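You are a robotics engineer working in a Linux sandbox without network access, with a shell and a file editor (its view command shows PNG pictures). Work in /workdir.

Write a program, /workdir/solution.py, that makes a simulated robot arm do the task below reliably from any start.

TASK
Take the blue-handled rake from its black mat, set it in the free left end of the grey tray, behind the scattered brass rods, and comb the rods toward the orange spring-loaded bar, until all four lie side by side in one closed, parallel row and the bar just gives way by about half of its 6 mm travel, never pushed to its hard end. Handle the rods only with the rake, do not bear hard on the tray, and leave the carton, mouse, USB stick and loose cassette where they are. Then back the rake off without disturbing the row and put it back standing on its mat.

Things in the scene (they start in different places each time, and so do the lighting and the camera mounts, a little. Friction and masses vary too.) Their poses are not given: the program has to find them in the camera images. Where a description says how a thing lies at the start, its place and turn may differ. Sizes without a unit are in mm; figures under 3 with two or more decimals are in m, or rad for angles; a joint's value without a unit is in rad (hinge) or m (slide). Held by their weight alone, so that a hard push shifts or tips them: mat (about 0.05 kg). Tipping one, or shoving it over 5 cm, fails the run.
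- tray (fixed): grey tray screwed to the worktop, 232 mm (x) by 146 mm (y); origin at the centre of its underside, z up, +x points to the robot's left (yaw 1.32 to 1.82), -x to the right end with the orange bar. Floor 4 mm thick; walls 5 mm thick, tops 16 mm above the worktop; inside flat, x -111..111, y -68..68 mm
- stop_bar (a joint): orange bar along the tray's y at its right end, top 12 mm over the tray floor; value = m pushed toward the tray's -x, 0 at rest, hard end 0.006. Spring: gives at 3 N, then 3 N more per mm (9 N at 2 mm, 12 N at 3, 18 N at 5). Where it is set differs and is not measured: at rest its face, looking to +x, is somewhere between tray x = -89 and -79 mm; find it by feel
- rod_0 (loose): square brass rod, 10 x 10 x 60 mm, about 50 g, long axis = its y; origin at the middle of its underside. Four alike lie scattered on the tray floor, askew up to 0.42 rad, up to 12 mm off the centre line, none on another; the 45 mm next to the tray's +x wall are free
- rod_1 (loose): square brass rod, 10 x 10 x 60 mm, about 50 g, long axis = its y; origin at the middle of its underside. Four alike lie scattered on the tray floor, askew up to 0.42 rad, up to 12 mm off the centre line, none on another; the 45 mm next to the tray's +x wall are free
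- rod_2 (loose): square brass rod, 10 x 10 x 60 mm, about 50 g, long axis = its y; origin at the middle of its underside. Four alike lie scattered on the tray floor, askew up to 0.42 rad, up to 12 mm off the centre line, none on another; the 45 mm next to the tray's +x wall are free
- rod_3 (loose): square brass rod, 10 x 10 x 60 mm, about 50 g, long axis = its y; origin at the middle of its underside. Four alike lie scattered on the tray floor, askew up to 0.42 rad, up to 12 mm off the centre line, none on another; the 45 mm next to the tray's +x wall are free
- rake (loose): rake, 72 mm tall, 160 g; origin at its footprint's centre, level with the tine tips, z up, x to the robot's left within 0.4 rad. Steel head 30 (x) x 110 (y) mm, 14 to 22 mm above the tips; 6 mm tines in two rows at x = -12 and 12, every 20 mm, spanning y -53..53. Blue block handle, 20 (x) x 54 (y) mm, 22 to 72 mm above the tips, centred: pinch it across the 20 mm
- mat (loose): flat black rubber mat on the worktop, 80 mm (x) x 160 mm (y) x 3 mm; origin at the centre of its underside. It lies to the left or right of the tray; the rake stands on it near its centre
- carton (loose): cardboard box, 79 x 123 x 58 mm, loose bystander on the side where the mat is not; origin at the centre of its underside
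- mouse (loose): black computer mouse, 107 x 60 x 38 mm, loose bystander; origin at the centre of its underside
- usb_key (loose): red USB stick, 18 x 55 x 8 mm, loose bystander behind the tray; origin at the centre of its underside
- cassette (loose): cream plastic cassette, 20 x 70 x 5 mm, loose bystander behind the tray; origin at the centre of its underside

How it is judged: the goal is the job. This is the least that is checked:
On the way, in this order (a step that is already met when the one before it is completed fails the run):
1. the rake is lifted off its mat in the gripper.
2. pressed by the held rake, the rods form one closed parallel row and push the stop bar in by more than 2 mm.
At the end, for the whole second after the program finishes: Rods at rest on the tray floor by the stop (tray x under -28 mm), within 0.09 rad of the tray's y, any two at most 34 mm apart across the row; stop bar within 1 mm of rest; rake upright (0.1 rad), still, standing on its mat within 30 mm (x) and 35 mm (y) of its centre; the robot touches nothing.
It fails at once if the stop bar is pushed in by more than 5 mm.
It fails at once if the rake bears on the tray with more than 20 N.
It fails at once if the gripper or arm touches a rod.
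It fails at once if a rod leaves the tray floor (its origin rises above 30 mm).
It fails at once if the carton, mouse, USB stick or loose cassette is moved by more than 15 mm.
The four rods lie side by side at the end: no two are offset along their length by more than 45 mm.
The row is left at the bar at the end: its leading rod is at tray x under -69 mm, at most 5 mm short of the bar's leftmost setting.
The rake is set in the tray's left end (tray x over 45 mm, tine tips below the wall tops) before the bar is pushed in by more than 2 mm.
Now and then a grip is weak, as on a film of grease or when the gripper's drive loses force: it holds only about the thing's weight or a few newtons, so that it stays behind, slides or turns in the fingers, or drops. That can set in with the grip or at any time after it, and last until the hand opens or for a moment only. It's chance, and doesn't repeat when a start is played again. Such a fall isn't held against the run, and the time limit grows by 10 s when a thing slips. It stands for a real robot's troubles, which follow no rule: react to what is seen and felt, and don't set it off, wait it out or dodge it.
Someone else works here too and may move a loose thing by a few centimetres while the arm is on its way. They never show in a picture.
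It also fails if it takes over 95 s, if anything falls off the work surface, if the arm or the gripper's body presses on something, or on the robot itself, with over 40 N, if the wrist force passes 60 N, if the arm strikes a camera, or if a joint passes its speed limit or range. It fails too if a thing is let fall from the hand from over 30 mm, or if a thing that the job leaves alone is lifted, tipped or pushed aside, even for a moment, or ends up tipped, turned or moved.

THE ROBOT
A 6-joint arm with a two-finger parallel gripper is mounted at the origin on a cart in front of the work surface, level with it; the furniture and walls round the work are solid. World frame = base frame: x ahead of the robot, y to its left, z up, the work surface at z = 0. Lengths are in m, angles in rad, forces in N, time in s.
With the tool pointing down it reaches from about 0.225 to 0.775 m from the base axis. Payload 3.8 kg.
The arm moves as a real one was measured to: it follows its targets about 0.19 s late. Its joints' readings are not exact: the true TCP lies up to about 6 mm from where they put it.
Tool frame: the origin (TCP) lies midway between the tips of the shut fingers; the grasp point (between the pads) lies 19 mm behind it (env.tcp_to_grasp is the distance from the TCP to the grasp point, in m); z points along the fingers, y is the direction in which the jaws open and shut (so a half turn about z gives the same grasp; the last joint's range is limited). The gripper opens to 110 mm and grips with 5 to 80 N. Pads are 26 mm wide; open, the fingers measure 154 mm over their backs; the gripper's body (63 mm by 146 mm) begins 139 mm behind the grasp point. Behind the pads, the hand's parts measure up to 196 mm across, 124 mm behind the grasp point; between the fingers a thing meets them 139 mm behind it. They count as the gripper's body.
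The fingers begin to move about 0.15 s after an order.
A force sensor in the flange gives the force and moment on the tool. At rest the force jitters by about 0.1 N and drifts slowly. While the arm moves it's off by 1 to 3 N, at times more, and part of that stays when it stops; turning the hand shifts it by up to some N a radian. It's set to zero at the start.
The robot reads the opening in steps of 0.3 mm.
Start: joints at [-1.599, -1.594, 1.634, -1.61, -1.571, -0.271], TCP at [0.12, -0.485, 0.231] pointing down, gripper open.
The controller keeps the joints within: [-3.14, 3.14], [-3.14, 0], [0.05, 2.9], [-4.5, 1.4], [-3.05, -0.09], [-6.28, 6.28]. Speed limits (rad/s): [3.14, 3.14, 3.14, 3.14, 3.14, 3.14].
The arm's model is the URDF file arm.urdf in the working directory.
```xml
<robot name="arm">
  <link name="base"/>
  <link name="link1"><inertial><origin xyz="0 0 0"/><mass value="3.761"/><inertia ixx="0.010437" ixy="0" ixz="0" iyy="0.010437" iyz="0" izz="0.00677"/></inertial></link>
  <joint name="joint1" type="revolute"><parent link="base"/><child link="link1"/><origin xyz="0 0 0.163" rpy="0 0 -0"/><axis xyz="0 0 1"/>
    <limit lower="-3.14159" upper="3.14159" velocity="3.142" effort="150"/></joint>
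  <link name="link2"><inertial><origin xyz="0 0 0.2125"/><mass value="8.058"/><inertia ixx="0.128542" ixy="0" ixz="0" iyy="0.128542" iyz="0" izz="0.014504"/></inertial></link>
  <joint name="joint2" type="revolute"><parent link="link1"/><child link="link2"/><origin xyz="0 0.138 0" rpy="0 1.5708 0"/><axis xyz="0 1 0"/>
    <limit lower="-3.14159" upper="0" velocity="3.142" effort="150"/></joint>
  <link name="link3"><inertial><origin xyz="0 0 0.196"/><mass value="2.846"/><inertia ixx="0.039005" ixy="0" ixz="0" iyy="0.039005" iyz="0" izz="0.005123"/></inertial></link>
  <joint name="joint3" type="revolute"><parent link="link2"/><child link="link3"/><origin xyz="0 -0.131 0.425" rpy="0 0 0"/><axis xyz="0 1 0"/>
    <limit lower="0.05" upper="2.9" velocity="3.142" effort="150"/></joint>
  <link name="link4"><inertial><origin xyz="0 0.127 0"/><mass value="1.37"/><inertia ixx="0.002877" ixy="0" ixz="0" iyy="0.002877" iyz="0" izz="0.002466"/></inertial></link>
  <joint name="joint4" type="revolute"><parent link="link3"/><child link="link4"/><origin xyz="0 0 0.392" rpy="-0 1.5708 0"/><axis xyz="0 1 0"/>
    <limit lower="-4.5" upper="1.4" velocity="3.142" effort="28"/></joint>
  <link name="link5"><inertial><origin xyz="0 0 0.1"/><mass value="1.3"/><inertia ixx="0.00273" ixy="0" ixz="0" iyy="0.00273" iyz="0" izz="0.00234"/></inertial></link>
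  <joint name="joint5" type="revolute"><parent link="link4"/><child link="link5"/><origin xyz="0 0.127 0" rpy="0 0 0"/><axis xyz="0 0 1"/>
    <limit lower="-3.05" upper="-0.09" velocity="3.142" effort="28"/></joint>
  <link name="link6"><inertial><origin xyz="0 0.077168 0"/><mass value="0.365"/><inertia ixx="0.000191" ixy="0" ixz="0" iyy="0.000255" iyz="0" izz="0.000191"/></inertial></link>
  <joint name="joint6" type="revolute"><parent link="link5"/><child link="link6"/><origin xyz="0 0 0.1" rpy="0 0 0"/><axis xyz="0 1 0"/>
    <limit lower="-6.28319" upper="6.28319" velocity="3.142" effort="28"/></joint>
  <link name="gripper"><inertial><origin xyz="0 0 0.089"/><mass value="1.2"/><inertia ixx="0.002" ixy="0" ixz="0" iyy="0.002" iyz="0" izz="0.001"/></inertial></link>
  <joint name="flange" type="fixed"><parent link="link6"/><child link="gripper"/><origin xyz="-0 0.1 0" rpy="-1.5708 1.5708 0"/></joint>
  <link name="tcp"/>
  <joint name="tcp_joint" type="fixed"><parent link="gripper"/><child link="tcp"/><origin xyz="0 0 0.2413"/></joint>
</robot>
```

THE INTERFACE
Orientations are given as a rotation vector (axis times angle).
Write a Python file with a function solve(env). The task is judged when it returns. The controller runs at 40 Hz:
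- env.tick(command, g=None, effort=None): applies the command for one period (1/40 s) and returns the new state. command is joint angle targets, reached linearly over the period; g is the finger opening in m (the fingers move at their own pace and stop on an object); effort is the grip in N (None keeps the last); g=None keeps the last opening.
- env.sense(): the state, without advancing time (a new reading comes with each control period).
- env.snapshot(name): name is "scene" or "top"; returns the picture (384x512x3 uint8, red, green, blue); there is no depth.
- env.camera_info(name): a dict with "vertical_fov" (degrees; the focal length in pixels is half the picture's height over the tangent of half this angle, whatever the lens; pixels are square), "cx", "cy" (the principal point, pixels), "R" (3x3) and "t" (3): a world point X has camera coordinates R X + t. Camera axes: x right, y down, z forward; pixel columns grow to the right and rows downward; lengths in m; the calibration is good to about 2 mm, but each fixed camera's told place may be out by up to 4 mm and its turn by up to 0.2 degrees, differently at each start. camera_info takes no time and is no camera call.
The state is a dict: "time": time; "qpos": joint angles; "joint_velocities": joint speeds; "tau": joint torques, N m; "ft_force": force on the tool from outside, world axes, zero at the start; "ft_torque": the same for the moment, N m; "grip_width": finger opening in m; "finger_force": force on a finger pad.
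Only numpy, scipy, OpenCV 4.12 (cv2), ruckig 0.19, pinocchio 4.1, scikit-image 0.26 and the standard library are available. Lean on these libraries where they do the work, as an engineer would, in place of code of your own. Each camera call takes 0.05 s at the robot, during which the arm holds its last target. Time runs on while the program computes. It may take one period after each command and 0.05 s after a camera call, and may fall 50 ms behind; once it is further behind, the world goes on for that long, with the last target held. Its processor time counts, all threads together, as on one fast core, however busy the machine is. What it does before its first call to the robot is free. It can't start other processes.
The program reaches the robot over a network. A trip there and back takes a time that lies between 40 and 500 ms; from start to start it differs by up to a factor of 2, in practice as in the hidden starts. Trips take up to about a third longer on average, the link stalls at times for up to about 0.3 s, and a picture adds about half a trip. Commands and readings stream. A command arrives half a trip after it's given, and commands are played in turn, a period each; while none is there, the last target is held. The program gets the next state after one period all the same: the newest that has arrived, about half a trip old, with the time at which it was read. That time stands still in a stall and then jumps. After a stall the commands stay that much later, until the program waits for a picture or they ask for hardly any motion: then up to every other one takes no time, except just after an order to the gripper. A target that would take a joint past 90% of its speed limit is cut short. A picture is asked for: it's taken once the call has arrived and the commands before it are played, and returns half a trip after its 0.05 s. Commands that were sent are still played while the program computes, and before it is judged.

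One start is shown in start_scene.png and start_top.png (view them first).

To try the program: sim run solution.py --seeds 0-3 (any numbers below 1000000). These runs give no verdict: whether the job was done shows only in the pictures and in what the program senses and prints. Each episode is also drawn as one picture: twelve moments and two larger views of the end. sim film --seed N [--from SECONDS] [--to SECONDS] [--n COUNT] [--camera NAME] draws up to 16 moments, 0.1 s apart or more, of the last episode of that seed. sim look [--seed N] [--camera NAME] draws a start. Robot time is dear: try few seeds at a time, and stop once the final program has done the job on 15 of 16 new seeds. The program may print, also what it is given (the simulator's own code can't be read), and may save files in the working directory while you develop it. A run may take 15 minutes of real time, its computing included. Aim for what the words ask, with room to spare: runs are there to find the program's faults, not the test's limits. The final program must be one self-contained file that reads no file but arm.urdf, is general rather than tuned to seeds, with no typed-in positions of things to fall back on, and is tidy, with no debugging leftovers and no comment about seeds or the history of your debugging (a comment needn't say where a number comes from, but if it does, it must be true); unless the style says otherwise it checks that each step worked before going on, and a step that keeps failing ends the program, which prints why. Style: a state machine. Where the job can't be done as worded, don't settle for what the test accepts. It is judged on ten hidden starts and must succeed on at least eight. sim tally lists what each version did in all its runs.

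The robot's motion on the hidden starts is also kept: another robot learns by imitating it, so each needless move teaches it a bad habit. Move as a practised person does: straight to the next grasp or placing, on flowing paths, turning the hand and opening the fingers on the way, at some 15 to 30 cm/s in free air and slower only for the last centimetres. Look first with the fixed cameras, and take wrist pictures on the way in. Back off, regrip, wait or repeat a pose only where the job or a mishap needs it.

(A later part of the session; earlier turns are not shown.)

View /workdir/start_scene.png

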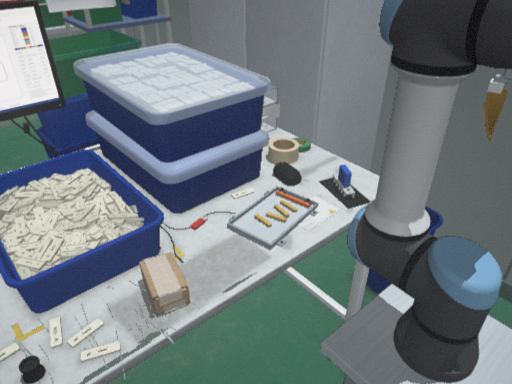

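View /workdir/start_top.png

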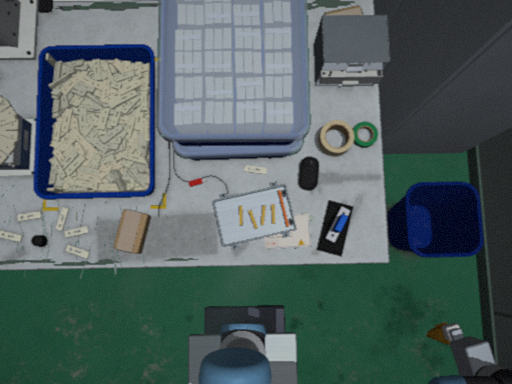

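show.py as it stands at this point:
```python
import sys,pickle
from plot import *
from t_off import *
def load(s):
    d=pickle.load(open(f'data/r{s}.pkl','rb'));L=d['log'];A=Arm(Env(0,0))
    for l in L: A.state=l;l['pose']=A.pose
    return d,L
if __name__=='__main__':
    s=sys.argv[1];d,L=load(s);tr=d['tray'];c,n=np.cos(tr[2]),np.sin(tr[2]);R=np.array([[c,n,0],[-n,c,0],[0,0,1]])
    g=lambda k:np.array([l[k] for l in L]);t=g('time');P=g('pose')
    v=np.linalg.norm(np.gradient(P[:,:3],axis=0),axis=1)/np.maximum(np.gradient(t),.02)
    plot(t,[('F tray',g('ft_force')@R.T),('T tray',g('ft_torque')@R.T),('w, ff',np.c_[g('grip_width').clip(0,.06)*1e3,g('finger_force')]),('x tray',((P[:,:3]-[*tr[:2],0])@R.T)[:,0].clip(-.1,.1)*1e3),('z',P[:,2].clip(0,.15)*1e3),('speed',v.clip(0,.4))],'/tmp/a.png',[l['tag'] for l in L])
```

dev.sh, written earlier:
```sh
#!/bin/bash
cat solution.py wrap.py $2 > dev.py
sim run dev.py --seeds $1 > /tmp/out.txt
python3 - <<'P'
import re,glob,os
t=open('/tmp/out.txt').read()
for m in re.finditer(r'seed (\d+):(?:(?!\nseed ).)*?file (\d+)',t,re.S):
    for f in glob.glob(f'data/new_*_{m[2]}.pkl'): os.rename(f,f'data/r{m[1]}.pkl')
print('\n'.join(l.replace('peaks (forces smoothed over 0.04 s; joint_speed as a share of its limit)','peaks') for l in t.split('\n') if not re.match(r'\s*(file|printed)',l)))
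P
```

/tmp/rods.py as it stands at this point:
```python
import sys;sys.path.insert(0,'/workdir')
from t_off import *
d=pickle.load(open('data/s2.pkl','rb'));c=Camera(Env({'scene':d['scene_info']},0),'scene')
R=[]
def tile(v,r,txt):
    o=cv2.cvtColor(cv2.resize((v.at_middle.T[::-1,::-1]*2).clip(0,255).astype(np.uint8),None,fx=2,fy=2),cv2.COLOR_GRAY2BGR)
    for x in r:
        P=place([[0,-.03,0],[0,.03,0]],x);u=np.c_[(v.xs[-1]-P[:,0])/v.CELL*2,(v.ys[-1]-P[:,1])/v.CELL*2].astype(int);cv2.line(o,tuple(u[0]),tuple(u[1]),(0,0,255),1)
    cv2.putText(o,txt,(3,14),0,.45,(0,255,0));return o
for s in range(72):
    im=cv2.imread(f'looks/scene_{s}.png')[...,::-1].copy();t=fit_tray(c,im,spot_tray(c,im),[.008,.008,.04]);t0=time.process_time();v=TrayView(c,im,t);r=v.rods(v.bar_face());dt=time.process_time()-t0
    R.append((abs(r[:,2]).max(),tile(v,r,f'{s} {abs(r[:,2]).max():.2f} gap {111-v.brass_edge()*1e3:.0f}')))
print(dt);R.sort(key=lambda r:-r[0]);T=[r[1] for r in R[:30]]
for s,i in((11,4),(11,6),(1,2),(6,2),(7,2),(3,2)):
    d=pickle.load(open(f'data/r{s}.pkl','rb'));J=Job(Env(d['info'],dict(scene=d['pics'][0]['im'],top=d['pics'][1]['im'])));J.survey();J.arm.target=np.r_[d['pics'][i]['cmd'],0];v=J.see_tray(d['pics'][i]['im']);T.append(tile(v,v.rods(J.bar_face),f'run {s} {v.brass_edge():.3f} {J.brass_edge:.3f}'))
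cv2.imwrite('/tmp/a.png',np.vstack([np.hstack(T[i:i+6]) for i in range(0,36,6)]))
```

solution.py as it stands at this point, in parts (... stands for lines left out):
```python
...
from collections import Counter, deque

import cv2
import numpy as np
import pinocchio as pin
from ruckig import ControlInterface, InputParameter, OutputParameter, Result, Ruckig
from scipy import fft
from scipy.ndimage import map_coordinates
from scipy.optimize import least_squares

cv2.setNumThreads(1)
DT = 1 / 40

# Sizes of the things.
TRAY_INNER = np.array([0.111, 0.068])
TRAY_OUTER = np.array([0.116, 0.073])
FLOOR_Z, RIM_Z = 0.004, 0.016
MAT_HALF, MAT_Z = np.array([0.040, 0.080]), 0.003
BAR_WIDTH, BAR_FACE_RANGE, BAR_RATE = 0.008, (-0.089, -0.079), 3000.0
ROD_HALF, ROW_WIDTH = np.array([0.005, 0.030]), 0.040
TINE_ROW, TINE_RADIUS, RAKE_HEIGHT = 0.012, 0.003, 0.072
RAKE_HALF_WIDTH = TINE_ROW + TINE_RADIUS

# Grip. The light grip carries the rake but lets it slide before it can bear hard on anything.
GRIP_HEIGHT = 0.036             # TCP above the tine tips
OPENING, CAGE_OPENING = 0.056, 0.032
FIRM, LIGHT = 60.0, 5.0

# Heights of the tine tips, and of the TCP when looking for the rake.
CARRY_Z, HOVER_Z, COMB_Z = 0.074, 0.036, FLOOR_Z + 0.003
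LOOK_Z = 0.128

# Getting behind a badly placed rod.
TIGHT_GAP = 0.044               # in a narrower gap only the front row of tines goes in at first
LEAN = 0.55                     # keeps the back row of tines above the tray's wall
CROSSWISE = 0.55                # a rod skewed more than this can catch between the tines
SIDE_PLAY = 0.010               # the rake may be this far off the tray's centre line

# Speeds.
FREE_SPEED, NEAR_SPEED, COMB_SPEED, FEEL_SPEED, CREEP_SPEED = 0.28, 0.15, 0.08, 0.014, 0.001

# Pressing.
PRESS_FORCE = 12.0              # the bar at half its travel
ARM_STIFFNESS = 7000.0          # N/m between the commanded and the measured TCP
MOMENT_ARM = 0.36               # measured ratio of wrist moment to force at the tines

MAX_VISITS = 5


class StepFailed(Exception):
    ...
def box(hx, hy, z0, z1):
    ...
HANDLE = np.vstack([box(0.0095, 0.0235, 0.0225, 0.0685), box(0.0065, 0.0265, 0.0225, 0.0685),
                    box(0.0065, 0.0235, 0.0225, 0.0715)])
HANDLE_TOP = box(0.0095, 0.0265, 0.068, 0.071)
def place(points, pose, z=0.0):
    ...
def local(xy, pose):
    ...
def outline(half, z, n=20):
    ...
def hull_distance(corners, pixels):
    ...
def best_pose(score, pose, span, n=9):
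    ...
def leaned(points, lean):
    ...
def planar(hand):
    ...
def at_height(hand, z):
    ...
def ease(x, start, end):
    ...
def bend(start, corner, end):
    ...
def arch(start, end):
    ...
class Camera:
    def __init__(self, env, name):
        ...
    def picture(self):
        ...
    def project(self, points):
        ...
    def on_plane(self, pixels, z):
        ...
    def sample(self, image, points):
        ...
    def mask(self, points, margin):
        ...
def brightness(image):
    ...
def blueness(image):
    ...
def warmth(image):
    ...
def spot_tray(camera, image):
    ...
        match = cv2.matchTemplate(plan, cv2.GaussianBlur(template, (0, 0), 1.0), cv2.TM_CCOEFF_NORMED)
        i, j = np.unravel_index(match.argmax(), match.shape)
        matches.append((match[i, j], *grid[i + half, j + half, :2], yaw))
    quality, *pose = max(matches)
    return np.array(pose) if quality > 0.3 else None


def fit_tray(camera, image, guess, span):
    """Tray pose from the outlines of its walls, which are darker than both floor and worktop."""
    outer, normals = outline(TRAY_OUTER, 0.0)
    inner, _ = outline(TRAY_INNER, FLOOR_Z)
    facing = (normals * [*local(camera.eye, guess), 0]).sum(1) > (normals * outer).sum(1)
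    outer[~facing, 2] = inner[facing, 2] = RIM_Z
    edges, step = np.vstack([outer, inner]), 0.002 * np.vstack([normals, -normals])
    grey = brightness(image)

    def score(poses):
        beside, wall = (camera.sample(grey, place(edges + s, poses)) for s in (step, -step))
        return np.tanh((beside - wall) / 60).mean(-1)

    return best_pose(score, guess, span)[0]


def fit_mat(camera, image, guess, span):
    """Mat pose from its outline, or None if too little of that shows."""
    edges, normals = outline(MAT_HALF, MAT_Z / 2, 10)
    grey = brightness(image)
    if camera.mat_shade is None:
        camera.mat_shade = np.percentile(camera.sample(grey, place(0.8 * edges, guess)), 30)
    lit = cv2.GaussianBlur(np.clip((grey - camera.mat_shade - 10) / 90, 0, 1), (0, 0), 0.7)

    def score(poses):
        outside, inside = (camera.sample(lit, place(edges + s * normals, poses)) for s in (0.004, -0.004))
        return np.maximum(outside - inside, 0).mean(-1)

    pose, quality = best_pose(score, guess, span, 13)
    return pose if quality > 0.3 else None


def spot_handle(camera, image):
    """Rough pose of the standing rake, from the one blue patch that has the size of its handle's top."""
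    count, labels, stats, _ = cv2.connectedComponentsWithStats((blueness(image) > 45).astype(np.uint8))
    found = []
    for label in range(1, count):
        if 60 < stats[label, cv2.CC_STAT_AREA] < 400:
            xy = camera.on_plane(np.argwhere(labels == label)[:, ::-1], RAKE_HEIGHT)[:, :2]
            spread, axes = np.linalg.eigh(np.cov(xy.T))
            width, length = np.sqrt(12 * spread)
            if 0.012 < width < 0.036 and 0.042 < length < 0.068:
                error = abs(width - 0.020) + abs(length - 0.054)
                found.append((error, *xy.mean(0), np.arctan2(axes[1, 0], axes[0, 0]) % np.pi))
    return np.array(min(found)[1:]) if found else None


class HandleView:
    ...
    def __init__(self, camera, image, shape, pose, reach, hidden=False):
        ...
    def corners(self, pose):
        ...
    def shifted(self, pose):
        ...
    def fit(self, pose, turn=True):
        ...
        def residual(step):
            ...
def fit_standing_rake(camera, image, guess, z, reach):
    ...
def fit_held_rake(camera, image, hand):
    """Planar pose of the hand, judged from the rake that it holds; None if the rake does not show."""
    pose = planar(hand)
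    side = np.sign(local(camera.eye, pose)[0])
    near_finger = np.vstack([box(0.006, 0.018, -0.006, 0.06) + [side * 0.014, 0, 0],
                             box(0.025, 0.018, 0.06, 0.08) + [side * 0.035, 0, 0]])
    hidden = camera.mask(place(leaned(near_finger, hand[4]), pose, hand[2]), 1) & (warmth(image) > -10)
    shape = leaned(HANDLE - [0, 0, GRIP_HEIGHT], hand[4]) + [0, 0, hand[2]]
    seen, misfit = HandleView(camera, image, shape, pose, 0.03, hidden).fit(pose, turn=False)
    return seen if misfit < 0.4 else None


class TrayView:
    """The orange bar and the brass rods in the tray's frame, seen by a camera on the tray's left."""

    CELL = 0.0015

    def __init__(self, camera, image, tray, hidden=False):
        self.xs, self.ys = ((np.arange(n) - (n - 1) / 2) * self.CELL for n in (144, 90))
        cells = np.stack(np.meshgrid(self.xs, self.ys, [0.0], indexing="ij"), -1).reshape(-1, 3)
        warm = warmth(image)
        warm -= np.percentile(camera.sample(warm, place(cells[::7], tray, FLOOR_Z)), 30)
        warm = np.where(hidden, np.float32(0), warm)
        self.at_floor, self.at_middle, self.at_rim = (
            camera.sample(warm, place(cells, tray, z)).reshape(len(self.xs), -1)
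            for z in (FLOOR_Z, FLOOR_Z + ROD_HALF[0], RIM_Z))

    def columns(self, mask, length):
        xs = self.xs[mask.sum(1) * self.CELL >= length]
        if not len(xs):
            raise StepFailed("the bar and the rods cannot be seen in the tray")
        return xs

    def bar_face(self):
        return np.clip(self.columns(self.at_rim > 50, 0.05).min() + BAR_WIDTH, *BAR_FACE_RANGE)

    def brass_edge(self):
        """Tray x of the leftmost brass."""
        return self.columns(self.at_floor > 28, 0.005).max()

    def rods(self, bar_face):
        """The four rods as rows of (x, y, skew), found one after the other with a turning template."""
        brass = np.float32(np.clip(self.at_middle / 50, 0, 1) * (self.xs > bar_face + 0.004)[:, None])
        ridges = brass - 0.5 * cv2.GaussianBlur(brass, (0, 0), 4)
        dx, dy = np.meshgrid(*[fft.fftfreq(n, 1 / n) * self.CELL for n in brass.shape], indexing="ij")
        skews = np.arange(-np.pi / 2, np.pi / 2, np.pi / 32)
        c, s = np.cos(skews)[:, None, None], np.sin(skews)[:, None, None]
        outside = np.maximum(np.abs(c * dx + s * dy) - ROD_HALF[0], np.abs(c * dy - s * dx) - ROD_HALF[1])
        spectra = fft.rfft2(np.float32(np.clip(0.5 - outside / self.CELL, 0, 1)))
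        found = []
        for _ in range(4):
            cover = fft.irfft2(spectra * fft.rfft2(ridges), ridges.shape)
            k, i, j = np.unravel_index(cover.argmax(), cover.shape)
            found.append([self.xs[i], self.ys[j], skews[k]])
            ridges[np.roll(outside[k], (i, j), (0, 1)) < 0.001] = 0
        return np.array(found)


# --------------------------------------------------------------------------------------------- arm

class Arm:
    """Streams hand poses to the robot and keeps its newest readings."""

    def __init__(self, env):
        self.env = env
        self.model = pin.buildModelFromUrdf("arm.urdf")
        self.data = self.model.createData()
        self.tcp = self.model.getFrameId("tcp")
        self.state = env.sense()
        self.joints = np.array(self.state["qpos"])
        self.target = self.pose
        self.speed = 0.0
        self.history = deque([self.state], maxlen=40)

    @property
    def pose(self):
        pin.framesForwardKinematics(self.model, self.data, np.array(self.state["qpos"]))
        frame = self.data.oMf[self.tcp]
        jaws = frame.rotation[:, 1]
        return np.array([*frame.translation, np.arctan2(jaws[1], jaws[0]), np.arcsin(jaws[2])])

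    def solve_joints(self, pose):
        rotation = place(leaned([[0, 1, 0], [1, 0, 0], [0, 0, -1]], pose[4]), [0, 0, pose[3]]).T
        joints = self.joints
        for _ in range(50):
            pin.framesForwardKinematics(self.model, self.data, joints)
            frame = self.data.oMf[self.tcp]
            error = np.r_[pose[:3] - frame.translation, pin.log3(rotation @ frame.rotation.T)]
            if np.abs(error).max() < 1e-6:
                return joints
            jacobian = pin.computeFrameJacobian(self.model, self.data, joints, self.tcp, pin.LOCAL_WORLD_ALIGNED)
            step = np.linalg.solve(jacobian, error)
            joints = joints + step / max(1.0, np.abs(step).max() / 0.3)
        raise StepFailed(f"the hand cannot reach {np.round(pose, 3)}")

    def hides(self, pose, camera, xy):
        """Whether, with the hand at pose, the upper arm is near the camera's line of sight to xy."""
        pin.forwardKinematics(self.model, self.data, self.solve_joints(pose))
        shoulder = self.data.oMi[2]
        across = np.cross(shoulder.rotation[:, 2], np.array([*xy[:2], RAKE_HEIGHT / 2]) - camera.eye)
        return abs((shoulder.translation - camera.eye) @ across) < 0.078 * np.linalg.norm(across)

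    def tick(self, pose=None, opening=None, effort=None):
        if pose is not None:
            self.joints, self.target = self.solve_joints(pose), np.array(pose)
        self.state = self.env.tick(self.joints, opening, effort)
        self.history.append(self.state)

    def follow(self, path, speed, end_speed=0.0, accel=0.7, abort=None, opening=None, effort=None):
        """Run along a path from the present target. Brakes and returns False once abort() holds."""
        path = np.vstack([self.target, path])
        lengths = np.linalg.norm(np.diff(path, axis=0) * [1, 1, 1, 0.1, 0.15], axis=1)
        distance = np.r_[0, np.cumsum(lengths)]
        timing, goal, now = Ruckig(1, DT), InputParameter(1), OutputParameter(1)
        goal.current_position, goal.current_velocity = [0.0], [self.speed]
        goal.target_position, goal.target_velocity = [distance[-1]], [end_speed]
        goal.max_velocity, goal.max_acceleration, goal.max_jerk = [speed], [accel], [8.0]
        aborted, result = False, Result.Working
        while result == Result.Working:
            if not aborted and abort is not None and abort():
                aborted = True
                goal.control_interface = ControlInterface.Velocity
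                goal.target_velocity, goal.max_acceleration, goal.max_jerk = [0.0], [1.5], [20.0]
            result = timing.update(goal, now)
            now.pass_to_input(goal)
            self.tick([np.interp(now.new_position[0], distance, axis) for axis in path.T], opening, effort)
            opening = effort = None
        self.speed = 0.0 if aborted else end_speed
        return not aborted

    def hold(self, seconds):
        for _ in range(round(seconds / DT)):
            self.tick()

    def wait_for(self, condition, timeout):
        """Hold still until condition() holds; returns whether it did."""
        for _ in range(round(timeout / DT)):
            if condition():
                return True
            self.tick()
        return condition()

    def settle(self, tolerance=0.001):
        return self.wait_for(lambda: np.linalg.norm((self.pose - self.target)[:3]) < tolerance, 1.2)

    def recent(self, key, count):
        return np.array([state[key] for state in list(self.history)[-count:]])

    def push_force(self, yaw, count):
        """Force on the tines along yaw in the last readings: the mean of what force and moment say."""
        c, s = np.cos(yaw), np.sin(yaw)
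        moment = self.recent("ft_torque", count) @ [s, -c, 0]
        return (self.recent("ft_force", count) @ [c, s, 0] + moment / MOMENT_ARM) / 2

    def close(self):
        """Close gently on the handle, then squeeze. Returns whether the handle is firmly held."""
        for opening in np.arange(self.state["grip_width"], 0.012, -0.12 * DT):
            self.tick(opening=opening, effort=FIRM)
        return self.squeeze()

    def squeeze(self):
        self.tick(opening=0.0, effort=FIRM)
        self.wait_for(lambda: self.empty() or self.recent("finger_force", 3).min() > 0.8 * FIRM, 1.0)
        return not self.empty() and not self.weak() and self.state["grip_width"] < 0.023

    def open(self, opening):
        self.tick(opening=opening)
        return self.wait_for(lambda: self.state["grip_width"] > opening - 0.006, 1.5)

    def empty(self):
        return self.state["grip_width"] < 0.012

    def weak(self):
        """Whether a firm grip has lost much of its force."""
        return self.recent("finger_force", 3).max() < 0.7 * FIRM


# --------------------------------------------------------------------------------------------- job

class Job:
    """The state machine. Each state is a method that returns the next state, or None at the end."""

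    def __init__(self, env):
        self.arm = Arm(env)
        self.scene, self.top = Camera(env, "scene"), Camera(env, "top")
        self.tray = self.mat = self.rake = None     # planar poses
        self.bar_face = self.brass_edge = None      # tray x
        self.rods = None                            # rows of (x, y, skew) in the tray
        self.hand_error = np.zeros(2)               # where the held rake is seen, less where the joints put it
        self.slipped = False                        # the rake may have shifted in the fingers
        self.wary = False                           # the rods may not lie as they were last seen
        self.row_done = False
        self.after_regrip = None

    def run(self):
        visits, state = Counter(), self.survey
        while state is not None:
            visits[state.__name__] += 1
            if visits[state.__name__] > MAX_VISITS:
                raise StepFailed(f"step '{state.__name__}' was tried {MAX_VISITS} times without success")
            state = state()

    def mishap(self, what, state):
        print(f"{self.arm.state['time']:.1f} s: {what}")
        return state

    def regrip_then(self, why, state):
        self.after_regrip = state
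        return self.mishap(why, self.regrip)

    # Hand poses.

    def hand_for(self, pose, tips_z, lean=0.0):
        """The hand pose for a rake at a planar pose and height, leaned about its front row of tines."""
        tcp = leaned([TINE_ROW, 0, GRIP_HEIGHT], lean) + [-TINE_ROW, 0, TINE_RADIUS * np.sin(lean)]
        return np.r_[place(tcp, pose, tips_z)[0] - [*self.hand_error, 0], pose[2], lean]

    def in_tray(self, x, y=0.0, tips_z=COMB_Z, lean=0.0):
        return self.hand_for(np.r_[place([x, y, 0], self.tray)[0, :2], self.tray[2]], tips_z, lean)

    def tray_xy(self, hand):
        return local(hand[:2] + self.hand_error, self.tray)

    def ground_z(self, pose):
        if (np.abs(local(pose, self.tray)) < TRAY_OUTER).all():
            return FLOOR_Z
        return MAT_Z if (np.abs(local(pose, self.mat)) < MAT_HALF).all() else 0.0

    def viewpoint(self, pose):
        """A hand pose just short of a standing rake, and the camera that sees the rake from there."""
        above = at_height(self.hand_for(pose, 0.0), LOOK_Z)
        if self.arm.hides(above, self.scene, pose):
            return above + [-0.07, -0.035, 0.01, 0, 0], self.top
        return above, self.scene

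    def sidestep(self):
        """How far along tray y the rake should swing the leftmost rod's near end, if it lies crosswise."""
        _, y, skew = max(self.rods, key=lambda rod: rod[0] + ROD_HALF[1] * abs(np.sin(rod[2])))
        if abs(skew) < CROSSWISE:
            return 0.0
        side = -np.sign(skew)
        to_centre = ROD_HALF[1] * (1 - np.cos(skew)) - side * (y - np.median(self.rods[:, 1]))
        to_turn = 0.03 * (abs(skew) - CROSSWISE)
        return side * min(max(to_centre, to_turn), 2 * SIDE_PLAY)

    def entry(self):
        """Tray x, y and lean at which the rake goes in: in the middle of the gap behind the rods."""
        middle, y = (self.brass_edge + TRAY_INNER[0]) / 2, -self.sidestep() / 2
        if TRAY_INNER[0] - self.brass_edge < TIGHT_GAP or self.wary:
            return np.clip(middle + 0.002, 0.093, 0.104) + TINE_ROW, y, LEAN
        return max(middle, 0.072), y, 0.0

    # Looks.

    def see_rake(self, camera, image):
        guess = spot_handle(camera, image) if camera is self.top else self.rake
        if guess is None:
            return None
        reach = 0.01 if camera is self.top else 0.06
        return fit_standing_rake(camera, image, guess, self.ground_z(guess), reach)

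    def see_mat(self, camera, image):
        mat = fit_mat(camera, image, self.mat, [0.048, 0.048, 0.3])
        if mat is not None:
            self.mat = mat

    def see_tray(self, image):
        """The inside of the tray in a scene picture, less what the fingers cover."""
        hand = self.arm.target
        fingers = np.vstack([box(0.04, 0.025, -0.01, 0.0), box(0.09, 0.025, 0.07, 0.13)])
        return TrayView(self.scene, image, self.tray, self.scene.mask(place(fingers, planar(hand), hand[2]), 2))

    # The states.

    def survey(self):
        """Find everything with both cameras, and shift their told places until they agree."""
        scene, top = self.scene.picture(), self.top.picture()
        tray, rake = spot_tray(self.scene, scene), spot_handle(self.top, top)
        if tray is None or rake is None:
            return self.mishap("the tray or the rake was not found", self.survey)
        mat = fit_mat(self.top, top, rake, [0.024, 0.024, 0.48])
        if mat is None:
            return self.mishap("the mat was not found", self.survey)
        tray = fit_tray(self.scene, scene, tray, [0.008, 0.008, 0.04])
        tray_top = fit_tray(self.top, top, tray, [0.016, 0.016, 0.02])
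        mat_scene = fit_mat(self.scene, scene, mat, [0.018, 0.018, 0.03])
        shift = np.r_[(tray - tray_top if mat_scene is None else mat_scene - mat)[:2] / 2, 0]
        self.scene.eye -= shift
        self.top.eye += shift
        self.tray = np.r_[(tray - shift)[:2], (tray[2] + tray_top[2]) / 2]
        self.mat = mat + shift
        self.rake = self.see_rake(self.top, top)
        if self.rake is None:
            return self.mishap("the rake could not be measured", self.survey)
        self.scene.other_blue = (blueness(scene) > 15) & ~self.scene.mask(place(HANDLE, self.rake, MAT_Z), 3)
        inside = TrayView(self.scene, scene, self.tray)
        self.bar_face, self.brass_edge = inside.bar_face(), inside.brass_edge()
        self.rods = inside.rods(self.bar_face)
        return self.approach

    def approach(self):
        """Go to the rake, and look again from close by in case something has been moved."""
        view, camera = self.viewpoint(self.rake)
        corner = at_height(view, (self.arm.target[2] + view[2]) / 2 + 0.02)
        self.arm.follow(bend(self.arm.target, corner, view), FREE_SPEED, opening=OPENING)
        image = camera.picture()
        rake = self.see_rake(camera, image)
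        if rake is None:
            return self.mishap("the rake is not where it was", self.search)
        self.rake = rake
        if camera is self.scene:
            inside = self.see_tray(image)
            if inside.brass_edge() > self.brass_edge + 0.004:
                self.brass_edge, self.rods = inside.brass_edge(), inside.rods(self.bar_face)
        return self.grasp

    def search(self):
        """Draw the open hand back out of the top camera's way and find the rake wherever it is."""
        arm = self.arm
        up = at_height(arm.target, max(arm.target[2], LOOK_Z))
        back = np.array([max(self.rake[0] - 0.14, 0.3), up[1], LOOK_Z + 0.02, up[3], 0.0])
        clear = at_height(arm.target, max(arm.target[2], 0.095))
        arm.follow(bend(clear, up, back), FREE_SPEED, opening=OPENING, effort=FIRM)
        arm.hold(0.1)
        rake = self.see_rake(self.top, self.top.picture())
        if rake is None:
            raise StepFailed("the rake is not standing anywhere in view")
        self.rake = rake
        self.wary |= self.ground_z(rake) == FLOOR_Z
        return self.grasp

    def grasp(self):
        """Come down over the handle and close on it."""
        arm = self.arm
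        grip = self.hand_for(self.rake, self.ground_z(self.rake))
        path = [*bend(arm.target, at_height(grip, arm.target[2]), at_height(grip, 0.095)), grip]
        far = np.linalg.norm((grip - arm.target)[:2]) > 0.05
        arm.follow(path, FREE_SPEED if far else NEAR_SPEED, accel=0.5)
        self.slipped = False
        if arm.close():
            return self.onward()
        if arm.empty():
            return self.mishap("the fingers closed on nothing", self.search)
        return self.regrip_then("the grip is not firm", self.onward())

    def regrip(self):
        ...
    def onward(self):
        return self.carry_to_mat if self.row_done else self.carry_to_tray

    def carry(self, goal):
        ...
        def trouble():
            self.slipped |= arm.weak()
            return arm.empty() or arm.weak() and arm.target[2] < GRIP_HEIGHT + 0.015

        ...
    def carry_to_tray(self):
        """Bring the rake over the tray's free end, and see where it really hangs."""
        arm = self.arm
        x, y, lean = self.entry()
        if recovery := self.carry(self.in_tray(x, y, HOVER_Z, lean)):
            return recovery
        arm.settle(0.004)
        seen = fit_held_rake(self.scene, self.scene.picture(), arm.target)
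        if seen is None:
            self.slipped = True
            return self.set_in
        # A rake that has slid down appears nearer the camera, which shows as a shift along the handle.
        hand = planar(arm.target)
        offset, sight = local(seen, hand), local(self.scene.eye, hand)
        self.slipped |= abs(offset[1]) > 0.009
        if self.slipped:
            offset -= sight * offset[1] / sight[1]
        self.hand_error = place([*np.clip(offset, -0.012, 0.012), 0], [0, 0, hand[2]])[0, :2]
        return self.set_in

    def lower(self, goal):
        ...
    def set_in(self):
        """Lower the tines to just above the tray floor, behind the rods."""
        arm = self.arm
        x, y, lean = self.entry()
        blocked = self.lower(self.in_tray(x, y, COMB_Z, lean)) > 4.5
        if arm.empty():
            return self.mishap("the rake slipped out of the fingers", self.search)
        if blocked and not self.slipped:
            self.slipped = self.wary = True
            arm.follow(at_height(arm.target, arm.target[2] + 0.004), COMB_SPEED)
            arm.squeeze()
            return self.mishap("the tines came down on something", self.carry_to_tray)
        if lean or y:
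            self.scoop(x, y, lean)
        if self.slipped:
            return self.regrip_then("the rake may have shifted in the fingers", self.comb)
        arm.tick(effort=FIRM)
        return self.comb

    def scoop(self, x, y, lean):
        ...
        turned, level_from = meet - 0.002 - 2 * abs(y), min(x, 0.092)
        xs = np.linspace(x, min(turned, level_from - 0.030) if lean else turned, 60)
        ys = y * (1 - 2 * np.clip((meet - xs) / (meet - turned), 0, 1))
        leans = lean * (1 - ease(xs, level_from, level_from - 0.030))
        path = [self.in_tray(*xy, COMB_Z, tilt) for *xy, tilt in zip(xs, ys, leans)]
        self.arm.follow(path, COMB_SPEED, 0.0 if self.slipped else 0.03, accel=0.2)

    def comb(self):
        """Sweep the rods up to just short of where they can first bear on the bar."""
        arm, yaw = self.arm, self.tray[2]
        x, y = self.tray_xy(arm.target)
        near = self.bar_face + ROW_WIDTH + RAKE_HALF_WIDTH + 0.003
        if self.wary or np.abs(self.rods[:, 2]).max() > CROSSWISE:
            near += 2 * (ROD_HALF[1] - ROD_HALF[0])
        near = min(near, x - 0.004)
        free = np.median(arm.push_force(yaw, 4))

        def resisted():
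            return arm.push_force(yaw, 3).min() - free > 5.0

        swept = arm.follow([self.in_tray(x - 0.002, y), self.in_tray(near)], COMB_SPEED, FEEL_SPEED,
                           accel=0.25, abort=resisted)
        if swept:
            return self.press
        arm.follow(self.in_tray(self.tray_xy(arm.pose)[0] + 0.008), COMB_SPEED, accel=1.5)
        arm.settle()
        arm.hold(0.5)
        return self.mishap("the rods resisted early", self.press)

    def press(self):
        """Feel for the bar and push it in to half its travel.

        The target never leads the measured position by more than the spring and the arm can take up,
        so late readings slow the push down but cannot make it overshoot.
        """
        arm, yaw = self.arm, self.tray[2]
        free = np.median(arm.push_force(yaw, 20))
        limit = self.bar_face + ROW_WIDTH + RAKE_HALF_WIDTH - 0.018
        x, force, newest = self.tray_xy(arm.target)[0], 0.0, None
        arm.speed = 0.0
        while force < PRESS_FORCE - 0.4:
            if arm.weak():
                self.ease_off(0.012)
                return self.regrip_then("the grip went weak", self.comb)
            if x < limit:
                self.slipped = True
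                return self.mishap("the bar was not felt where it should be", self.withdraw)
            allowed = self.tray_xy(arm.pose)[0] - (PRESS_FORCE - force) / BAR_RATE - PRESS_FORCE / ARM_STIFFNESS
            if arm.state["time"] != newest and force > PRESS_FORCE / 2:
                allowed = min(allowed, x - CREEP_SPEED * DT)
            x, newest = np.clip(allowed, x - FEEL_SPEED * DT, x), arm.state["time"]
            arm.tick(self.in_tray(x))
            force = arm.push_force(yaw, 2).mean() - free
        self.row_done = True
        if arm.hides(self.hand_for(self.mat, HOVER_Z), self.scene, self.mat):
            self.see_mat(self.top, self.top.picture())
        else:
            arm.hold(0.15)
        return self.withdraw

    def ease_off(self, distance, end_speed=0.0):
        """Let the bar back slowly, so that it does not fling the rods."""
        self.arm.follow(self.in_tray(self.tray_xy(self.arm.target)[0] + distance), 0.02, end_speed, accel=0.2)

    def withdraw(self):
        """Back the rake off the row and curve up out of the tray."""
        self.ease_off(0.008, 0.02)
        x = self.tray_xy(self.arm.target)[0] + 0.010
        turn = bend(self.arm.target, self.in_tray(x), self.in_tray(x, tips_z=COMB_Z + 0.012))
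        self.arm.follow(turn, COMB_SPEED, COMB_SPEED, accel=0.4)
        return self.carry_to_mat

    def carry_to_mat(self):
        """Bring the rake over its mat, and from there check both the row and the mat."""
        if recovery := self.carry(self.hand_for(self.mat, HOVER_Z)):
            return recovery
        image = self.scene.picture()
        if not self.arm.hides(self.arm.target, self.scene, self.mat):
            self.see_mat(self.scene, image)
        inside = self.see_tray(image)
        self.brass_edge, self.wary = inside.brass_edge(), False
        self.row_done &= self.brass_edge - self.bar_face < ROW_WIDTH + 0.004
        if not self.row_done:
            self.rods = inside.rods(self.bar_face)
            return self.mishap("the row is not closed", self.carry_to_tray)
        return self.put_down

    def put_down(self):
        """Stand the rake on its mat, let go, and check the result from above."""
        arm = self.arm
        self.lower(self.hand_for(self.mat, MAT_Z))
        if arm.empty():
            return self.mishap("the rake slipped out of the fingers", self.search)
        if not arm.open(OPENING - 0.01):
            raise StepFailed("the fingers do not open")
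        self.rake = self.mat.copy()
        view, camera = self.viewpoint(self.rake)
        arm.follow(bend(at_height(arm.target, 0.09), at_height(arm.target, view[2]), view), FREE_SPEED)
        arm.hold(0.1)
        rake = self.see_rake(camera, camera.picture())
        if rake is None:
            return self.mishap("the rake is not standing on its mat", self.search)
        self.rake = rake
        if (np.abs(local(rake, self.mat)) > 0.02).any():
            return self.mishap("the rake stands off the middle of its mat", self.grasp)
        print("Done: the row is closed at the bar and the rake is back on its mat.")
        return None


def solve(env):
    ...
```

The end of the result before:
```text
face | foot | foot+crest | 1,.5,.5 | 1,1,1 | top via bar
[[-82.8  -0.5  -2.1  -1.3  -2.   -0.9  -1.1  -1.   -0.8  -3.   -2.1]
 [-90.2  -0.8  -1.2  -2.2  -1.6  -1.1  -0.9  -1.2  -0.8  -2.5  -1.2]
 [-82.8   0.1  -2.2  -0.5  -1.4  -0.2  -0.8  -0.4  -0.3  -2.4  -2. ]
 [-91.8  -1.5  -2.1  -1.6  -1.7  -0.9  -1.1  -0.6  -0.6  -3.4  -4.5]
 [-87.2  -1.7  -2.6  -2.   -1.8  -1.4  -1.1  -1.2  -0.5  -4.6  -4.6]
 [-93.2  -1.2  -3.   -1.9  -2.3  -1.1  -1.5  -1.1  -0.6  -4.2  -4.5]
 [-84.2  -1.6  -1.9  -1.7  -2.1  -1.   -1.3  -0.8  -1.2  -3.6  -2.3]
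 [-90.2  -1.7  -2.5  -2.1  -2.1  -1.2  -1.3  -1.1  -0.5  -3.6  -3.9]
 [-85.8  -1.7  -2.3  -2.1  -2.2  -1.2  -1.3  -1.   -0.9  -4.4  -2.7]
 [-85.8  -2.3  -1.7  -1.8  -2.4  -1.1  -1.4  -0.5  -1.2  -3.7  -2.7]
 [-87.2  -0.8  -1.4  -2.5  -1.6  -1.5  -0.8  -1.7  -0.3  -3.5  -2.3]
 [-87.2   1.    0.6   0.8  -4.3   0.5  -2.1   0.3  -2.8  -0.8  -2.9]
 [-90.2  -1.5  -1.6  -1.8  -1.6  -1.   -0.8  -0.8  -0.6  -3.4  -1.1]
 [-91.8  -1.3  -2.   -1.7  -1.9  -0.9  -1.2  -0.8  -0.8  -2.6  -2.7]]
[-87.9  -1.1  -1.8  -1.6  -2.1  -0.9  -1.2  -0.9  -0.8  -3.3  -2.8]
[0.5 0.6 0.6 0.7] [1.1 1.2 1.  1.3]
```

```bash
cd /workdir; cat > edit.py <<'E'
s=open('solution.py').read()
def rep(a,b,n=1):
    global s
    assert s.count(a)>=1,a
    assert n!=1 or s.count(a)==1,a
    s=s.replace(a,b)
def between(a,b,new):
    global s
    i=s.index(a);j=s.index(b,i);s=s[:i]+new+s[j:]
def save(): open('solution.py','w').write(s)
E
python3 - <<'E'
exec(open('edit.py').read())
rep("BAR_WIDTH, BAR_FACE_RANGE, BAR_RATE = 0.008, (-0.089, -0.079), 3000.0\n","BAR_DEPTH = 0.006               # how far the orange shows behind the bar's face\nBAR_RATE = 3000.0               # N/m\n")
rep("CARRY_Z, HOVER_Z, COMB_Z = 0.074, 0.036,","CARRY_Z, HOVER_Z, COMB_Z = 0.074, 0.032,")
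between("def fit_tray","def fit_mat",'''def fit_tray(camera, image, guess):
    """Tray pose from the foot and the crest of those dark wall faces that look toward the camera."""
    outer, normals = outline(TRAY_OUTER, 0.0)
    inner, _ = outline(TRAY_INNER, FLOOR_Z)
    facing = (normals * ([*local(camera.eye, guess), 0] - outer)).sum(1, keepdims=True) > 0
    foot, outward = np.where(facing, outer, inner), np.where(facing, normals, -normals)
    edges = np.vstack([foot, foot * [1, 1, 0] + [0, 0, RIM_Z]])
    step = 0.002 * np.vstack([outward, -outward])
    grey = brightness(image)

    def score(poses):
        beside, wall = (camera.sample(grey, place(edges + s, poses)) for s in (step, -step))
        return np.tanh((beside - wall) / 60).mean(-1)

    return best_pose(score, guess, [0.008, 0.008, 0.04])[0]


''')
rep("return np.clip(self.columns(self.at_rim > 50, 0.05).min() + BAR_WIDTH, *BAR_FACE_RANGE)","return self.columns(self.at_rim > 50, 0.05).min() + BAR_DEPTH")
rep('''    def rods(self, bar_face):''','''    def last_rod_skew(self):
        """Skew of the leftmost rod, from the slope of the brass's left outline."""
        strip = self.xs > self.brass_edge() - 0.008
        depth = np.clip(self.at_floor[strip] / 28 - 0.5, 0, 1).sum(0) * self.CELL
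        side = np.flatnonzero(depth > 0.002)[3:-3]
        return -np.polyfit(self.ys[side], depth[side], 1)[0] if len(side) > 20 else np.inf

    def rods(self, bar_face):''')
rep("""        self.speed = 0.0
        self.history""","""        self.speed = 0.0
        self.effort = LIGHT
        self.gripping = self.faltered = False       # the grip is firm; it has been weak since it was taken
        self.history""")
rep("""        self.history.append(self.state)
""","""        self.history.append(self.state)
        self.effort = effort or self.effort
        self.gripping = self.effort == FIRM and opening is None and (self.gripping or self.firm())
        self.faltered |= self.gripping and self.weak()
""")
between("        return self.squeeze()","    def open(",'''        self.faltered = False
        return self.squeeze()

    def squeeze(self):
        self.tick(opening=0.0, effort=FIRM)
        self.wait_for(lambda: self.empty() or self.firm(), 1.0)
        return self.firm() and not self.empty() and self.state["grip_width"] < 0.023

''')
between("    def weak(self):","# --------------------------------------------------------------------------------------------- job",'''    def firm(self):
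        return self.recent("finger_force", 3).min() > 0.8 * FIRM

    def weak(self):
        return self.recent("finger_force", 2).max() < 0.7 * FIRM


''')
rep("""        self.slipped = False                        # the rake may have shifted in the fingers
        self.wary = False                           # the rods may not lie as they were last seen
""","""        self.lane = 0.0                             # tray y along which the rake combs
        self.slipped = False                        # the rake may have shifted in the fingers
        self.wary = False                           # the rods may not lie as they were last seen
        self.awkward = False                        # the rods may jam before the row is closed
""")
rep("def in_tray(self, x, y=0.0, tips_z=COMB_Z, lean=0.0):","def in_tray(self, x, y, tips_z=COMB_Z, lean=0.0):")
rep("""    def tray_xy(self, hand):""","""    def in_lane(self, x, tips_z=COMB_Z):
        return self.in_tray(x, self.lane, tips_z)

    def tray_xy(self, hand):""")
rep("middle, y = (self.brass_edge + TRAY_INNER[0]) / 2, -self.sidestep() / 2","middle, y = (self.brass_edge + TRAY_INNER[0]) / 2, -self.sidestep() / 2")
rep("np.clip(middle + 0.002, 0.093, 0.104)","np.clip(middle + 0.001, 0.093, 0.102)")
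rep("return max(middle, 0.072), y, 0.0","return max(middle - 0.001, 0.072), y, 0.0")
rep("""    # The states.
""","""    def note_rods(self, inside):
        self.brass_edge, self.rods = inside.brass_edge(), inside.rods(self.bar_face)
        self.awkward |= np.abs(self.rods[:, 2]).max() > CROSSWISE

    # The states.
""")
between("        tray = fit_tray(self.scene, scene, tray,","        self.rake = self.see_rake(self.top, top)","""        mat_in_scene = fit_mat(self.scene, scene, mat, [0.018, 0.018, 0.03])
        shift = np.zeros(3) if mat_in_scene is None else (mat_in_scene - mat) * [0.5, 0.5, 0]
        self.tray, self.mat = fit_tray(self.scene, scene, tray) - shift, mat + shift
        self.scene.eye -= shift
        self.top.eye += shift
""")
rep("""        self.bar_face, self.brass_edge = inside.bar_face(), inside.brass_edge()
        self.rods = inside.rods(self.bar_face)
""","""        self.bar_face = inside.bar_face()
        self.note_rods(inside)
""")
rep("                self.brass_edge, self.rods = inside.brass_edge(), inside.rods(self.bar_face)\n","                self.note_rods(inside)\n")
rep("        self.wary |= self.ground_z(rake) == FLOOR_Z\n","""        if self.ground_z(rake) == FLOOR_Z and not self.row_done:
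            self.wary = self.awkward = True
""")
rep("""        grip = self.hand_for(self.rake, self.ground_z(self.rake))
""","""        self.slipped = self.wary                    # it may stand on rods, so take it higher up
        grip = self.hand_for(self.rake, self.ground_z(self.rake) + 0.006 * self.slipped)
""")
rep("""accel=0.5)
        self.slipped = False
""","""accel=0.5)
""")
rep("""            self.slipped |= arm.weak()
            return arm.empty() or arm.weak() and arm.target[2] < GRIP_HEIGHT + 0.015""","""            return arm.empty() or (arm.weak() and arm.target[2] < GRIP_HEIGHT + 0.015)""")
rep("self.slipped |= abs(offset[1]) > 0.009","self.slipped |= arm.faltered or abs(offset[1]) > 0.009")
rep("""        if lean or y:
            self.scoop(x, y, lean)
""","""        self.lane = np.clip(-y, -0.7 * SIDE_PLAY, 0.7 * SIDE_PLAY)
        if lean or y:
            self.scoop(x, y, lean)
""")
between("    def comb(self):","    def put_down(self):",'''    def comb(self):
        """Sweep the rods up to just short of where they can first bear on the bar."""
        arm, yaw = self.arm, self.tray[2]
        x, y = self.tray_xy(arm.target)
        margin = 0.005 + 2 * (ROD_HALF[1] - ROD_HALF[0]) * self.awkward
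        near = min(self.bar_face + ROW_WIDTH + RAKE_HALF_WIDTH + margin, x - 0.004)
        free = np.median(arm.push_force(yaw, 4))

        def resisted():
            return arm.push_force(yaw, 3).min() - free > 5.0

        if arm.follow([self.in_tray(x - 0.002, y), self.in_lane(near)], COMB_SPEED, FEEL_SPEED,
                      accel=0.25, abort=resisted):
            return self.press
        arm.follow(self.in_lane(self.tray_xy(arm.pose)[0] + 0.008), COMB_SPEED, accel=1.5)
        arm.settle()
        arm.hold(0.5)
        self.awkward = True
        return self.mishap("the rods resisted early", self.press)

    def push_to(self, goal, free, free_lift):
        """Push along the lane until the force is goal above free. Returns None, or the state that must follow.

        The target never leads the measured position by more than the spring and the arm can take up,
        so late readings slow the push down but cannot make it overshoot.
        """
        arm = self.arm
        limit = self.bar_face + ROW_WIDTH + RAKE_HALF_WIDTH - 0.016
        x, read_at = self.tray_xy(arm.target)[0], None
        arm.speed = 0.0
        while (force := arm.push_force(self.tray[2], 2).mean() - free) < goal - 0.4:
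            dragging = arm.recent("ft_force", 4)[:, 2].min() - free_lift > 6.0
            if arm.faltered or arm.weak() or dragging:
                self.ease_off(0.012)
                return self.regrip_then("the grip gave way", self.comb)
            if x < limit:
                self.slipped = True
                return self.mishap("the bar was not felt where it should be", self.withdraw)
            allowed = self.tray_xy(arm.pose)[0] - (goal - force) / BAR_RATE - goal / ARM_STIFFNESS
            if arm.state["time"] != read_at:
                allowed = min(allowed, x - CREEP_SPEED * DT)
            x, read_at = np.clip(allowed, x - FEEL_SPEED * DT, x), arm.state["time"]
            arm.tick(self.in_lane(x))
        return None

    def press(self):
        """Feel for the bar, close the row against it and push it in to half its travel."""
        arm = self.arm
        free = np.median(arm.push_force(self.tray[2], 20)), np.median(arm.recent("ft_force", 20)[:, 2])
        if self.awkward:
            # Rubbing sideways under a light load frees rods that friction has locked askew.
            if recovery := self.push_to(RUB_FORCE, *free):
                return recovery
            x = self.tray_xy(arm.target)[0]
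            for y in (self.lane - np.copysign(0.007, self.lane), self.lane):
                arm.follow(self.in_tray(x, y), 0.02, accel=0.2)
        if recovery := self.push_to(PRESS_FORCE, *free):
            return recovery
        self.row_done = True
        if arm.hides(self.hand_for(self.mat, HOVER_Z), self.scene, self.mat):
            self.see_mat(self.top, self.top.picture())
        else:
            arm.hold(0.15)
        return self.withdraw

    def ease_off(self, distance, end_speed=0.0):
        """Let the bar back slowly, so that it does not fling the rods."""
        self.arm.follow(self.in_lane(self.tray_xy(self.arm.target)[0] + distance), 0.02, end_speed, accel=0.2)

    def withdraw(self):
        """Back the rake off the row and curve up out of the tray."""
        self.ease_off(0.008, 0.02)
        x = self.tray_xy(self.arm.target)[0] + 0.010
        turn = bend(self.arm.target, self.in_lane(x), self.in_lane(x, COMB_Z + 0.012))
        self.arm.follow(turn, COMB_SPEED, COMB_SPEED, accel=0.4)
        return self.carry_to_mat

    def carry_to_mat(self):
        """Bring the rake over its mat, and from there check both the row and the mat."""
        if recovery := self.carry(self.hand_for(self.mat, HOVER_Z)):
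            return recovery
        image = self.scene.picture()
        if not self.arm.hides(self.arm.target, self.scene, self.mat):
            self.see_mat(self.scene, image)
        inside = self.see_tray(image)
        closed = inside.brass_edge() - self.bar_face < ROW_WIDTH + 0.005 and abs(inside.last_rod_skew()) < 0.07
        if self.row_done and closed:
            return self.put_down
        self.row_done, self.wary, self.awkward = False, False, True
        self.note_rods(inside)
        return self.mishap("the row is not closed", self.carry_to_tray)

''')
rep("ARM_STIFFNESS = 7000.0","RUB_FORCE = 5.0                 # the bar barely giving way\nARM_STIFFNESS = 7000.0")
save()
E
cat > rowchk.py <<'E'
from show import *
for s in sys.argv[1:]:
    d,L=load(s);ims=dict(scene=d['pics'][0]['im'],top=d['pics'][1]['im']);J=Job(Env(d['info'],ims));t=time.process_time();J.survey();t=time.process_time()-t
    for p in d['pics']:
        if p['tag']=='carry_to_mat':
            J.arm.target=np.r_[p['cmd'],0][:5];v=J.see_tray(p['im']);print(s,f'cpu {t:.2f} face {J.bar_face*1e3:.1f} row {(v.brass_edge()-J.bar_face)*1e3:.1f} skew {v.last_rod_skew():.3f} dyaw {J.tray[2]-d["tray"][2]:.3f}')
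E
python3 rowchk.py 0 1 2 3 4 5 6 7 8 9 10 11 17 51 54
```

```text
0 cpu 0.95 face -81.8 row 40.5 skew -0.007 dyaw -0.003
1 cpu 0.38 face -87.8 row 40.5 skew -0.010 dyaw -0.001
2 cpu 0.34 face -83.2 row 40.5 skew -0.019 dyaw -0.003
3 cpu 0.36 face -90.8 row 40.5 skew -0.024 dyaw 0.008
4 cpu 0.47 face -83.2 row 37.5 skew -0.018 dyaw 0.006
5 cpu 0.36 face -90.8 row 39.0 skew -0.012 dyaw 0.005
6 cpu 0.61 face -80.2 row 39.0 skew -0.009 dyaw 0.001
7 cpu 0.44 face -87.8 row 39.0 skew -0.009 dyaw -0.003
8 cpu 0.31 face -81.8 row 39.0 skew -0.009 dyaw 0.001
9 cpu 0.27 face -83.2 row 39.0 skew -0.016 dyaw 0.009
10 cpu 0.20 face -84.7 row 40.5 skew -0.003 dyaw -0.005
11 cpu 0.34 face -87.8 row 40.5 skew -0.017 dyaw -0.003
17 cpu 0.27 face -89.2 row 42.0 skew -0.018 dyaw -0.000
51 cpu 0.32 face -81.8 row 42.0 skew -0.048 dyaw -0.003
54 cpu 0.27 face -90.8 row 40.5 skew -0.013 dyaw 0.003
```

```bash
cd /workdir; python3 - <<'E'
exec(open('edit.py').read())
between("    def last_rod_skew(self):","    def rods(self, bar_face):",'''    def straight_length(self):
        """Length of the brass's left outline that is parallel to the bar: a whole rod's in a closed row."""
        strip = self.xs > self.brass_edge() - 0.009
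        depth = median_filter(np.clip(self.at_floor[strip] / 28 - 0.5, 0, 1).sum(0) * self.CELL, 5)
        runs, _ = label(depth > depth.max() - 0.0035)
        return np.bincount(runs)[1:].max() * self.CELL

''')
rep("import map_coordinates","import label, map_coordinates, median_filter")
rep("""    for label in range(1, count):
        if 60 < stats[label, cv2.CC_STAT_AREA] < 400:
            xy = camera.on_plane(np.argwhere(labels == label)""","""    for patch in range(1, count):
        if 60 < stats[patch, cv2.CC_STAT_AREA] < 400:
            xy = camera.on_plane(np.argwhere(labels == patch)""")
rep("abs(inside.last_rod_skew()) < 0.07","inside.straight_length() > 0.042")
save()
E
sed -i 's/skew {v.last_rod_skew():.3f}/straight {v.straight_length():.3f}/' rowchk.py; python3 rowchk.py 0 1 2 3 4 5 6 7 8 9 10 11 17 51 54; ./dev.sh 51; ./dev.sh 26
cat > /tmp/find.sh <<'E'
cd /workdir; for s in $(seq 72 171); do f=$(sim look --seed $s --camera scene | awk '{print $2}'); mv $f looks/scene_$s.png; done
E
bash /tmp/find.sh; sed -i 's/for s in range(72):/for s in range(72,172):/; s/fit_tray(c,im,spot_tray(c,im),\[.008,.008,.04\])/fit_tray(c,im,spot_tray(c,im))/; s/R\[:30\]/R[:18]/; s/range(0,36,6)/range(0,18,6)/; /^for s,i in/,+1d' /tmp/rods.py; python3 /tmp/rods.py
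```

View /tmp/a.png

```text
0 cpu 0.26 face -81.8 row 40.5 straight 0.065 dyaw -0.003
1 cpu 0.22 face -87.8 row 40.5 straight 0.060 dyaw -0.001
2 cpu 0.24 face -83.2 row 40.5 straight 0.063 dyaw -0.003
3 cpu 0.25 face -90.8 row 40.5 straight 0.060 dyaw 0.008
4 cpu 0.22 face -83.2 row 37.5 straight 0.063 dyaw 0.006
5 cpu 0.24 face -90.8 row 39.0 straight 0.060 dyaw 0.005
6 cpu 0.25 face -80.2 row 39.0 straight 0.063 dyaw 0.001
7 cpu 0.20 face -87.8 row 39.0 straight 0.063 dyaw -0.003
8 cpu 0.21 face -81.8 row 39.0 straight 0.061 dyaw 0.001
9 cpu 0.20 face -83.2 row 39.0 straight 0.060 dyaw 0.009
10 cpu 0.19 face -84.7 row 40.5 straight 0.063 dyaw -0.005
11 cpu 0.21 face -87.8 row 40.5 straight 0.063 dyaw -0.003
17 cpu 0.21 face -89.2 row 42.0 straight 0.063 dyaw -0.000
51 cpu 0.21 face -81.8 row 42.0 straight 0.024 dyaw -0.003
54 cpu 0.22 face -90.8 row 40.5 straight 0.060 dyaw 0.003
seed 51: ran (30.26 s, 0.17 s of it while the program computed)
  peaks: {'wrist_N': 19.38, 'joint_speed': 0.44}
    Done: the row is closed at the bar and the rake is back on its mat.
    survey@0.0 approach@0.0 grasp@4.2 carry_to_tray@6.3 set_in@7.9 comb@10.8 press@11.4 withdraw@23.3 carry_to_mat@24.0 put_down@25.6
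    tray [0.4796 0.0423 1.4281] mat [0.4297 0.2844 1.3238] err [-0.0015 -0.002 ] face -0.08175 rods [[-0.026, -0.011, -0.098], [0.007, -0.011, 0.393], [-0.062, -0.005, 0.393], [0.047, 0.014, 1.178]] row 0.156
seed 51 drawn, picture: /workdir/pics/film_23_51.png
1 run

seed 26: ran (34.61 s, 0.38 s of it while the program computed)
  peaks: {'wrist_N': 12.22, 'joint_speed': 0.4}
    9.5 s: the tines came down on something
    13.8 s: the rake may have shifted in the fingers
    Done: the row is closed at the bar and the rake is back on its mat.
    survey@0.0 approach@0.0 grasp@4.0 carry_to_tray@6.0 set_in@7.5 carry_to_tray@9.5 set_in@10.8 regrip@13.8 comb@14.9 press@15.6 withdraw@27.9 carry_to_mat@28.7 put_down@30.1
    tray [ 0.5328 -0.0269  1.6794] mat [0.4977 0.1888 1.7051] err [-0.0007  0.0067] face -0.08025 rods [[0.047, -0.013, -0.589], [-0.026, 0.01, -0.295], [0.005, -0.001, -0.196], [-0.058, 0.002, 0.0]] row 0.1455
seed 26 drawn, picture: /workdir/pics/film_24_26.png
1 run

0.03560091700000001
```

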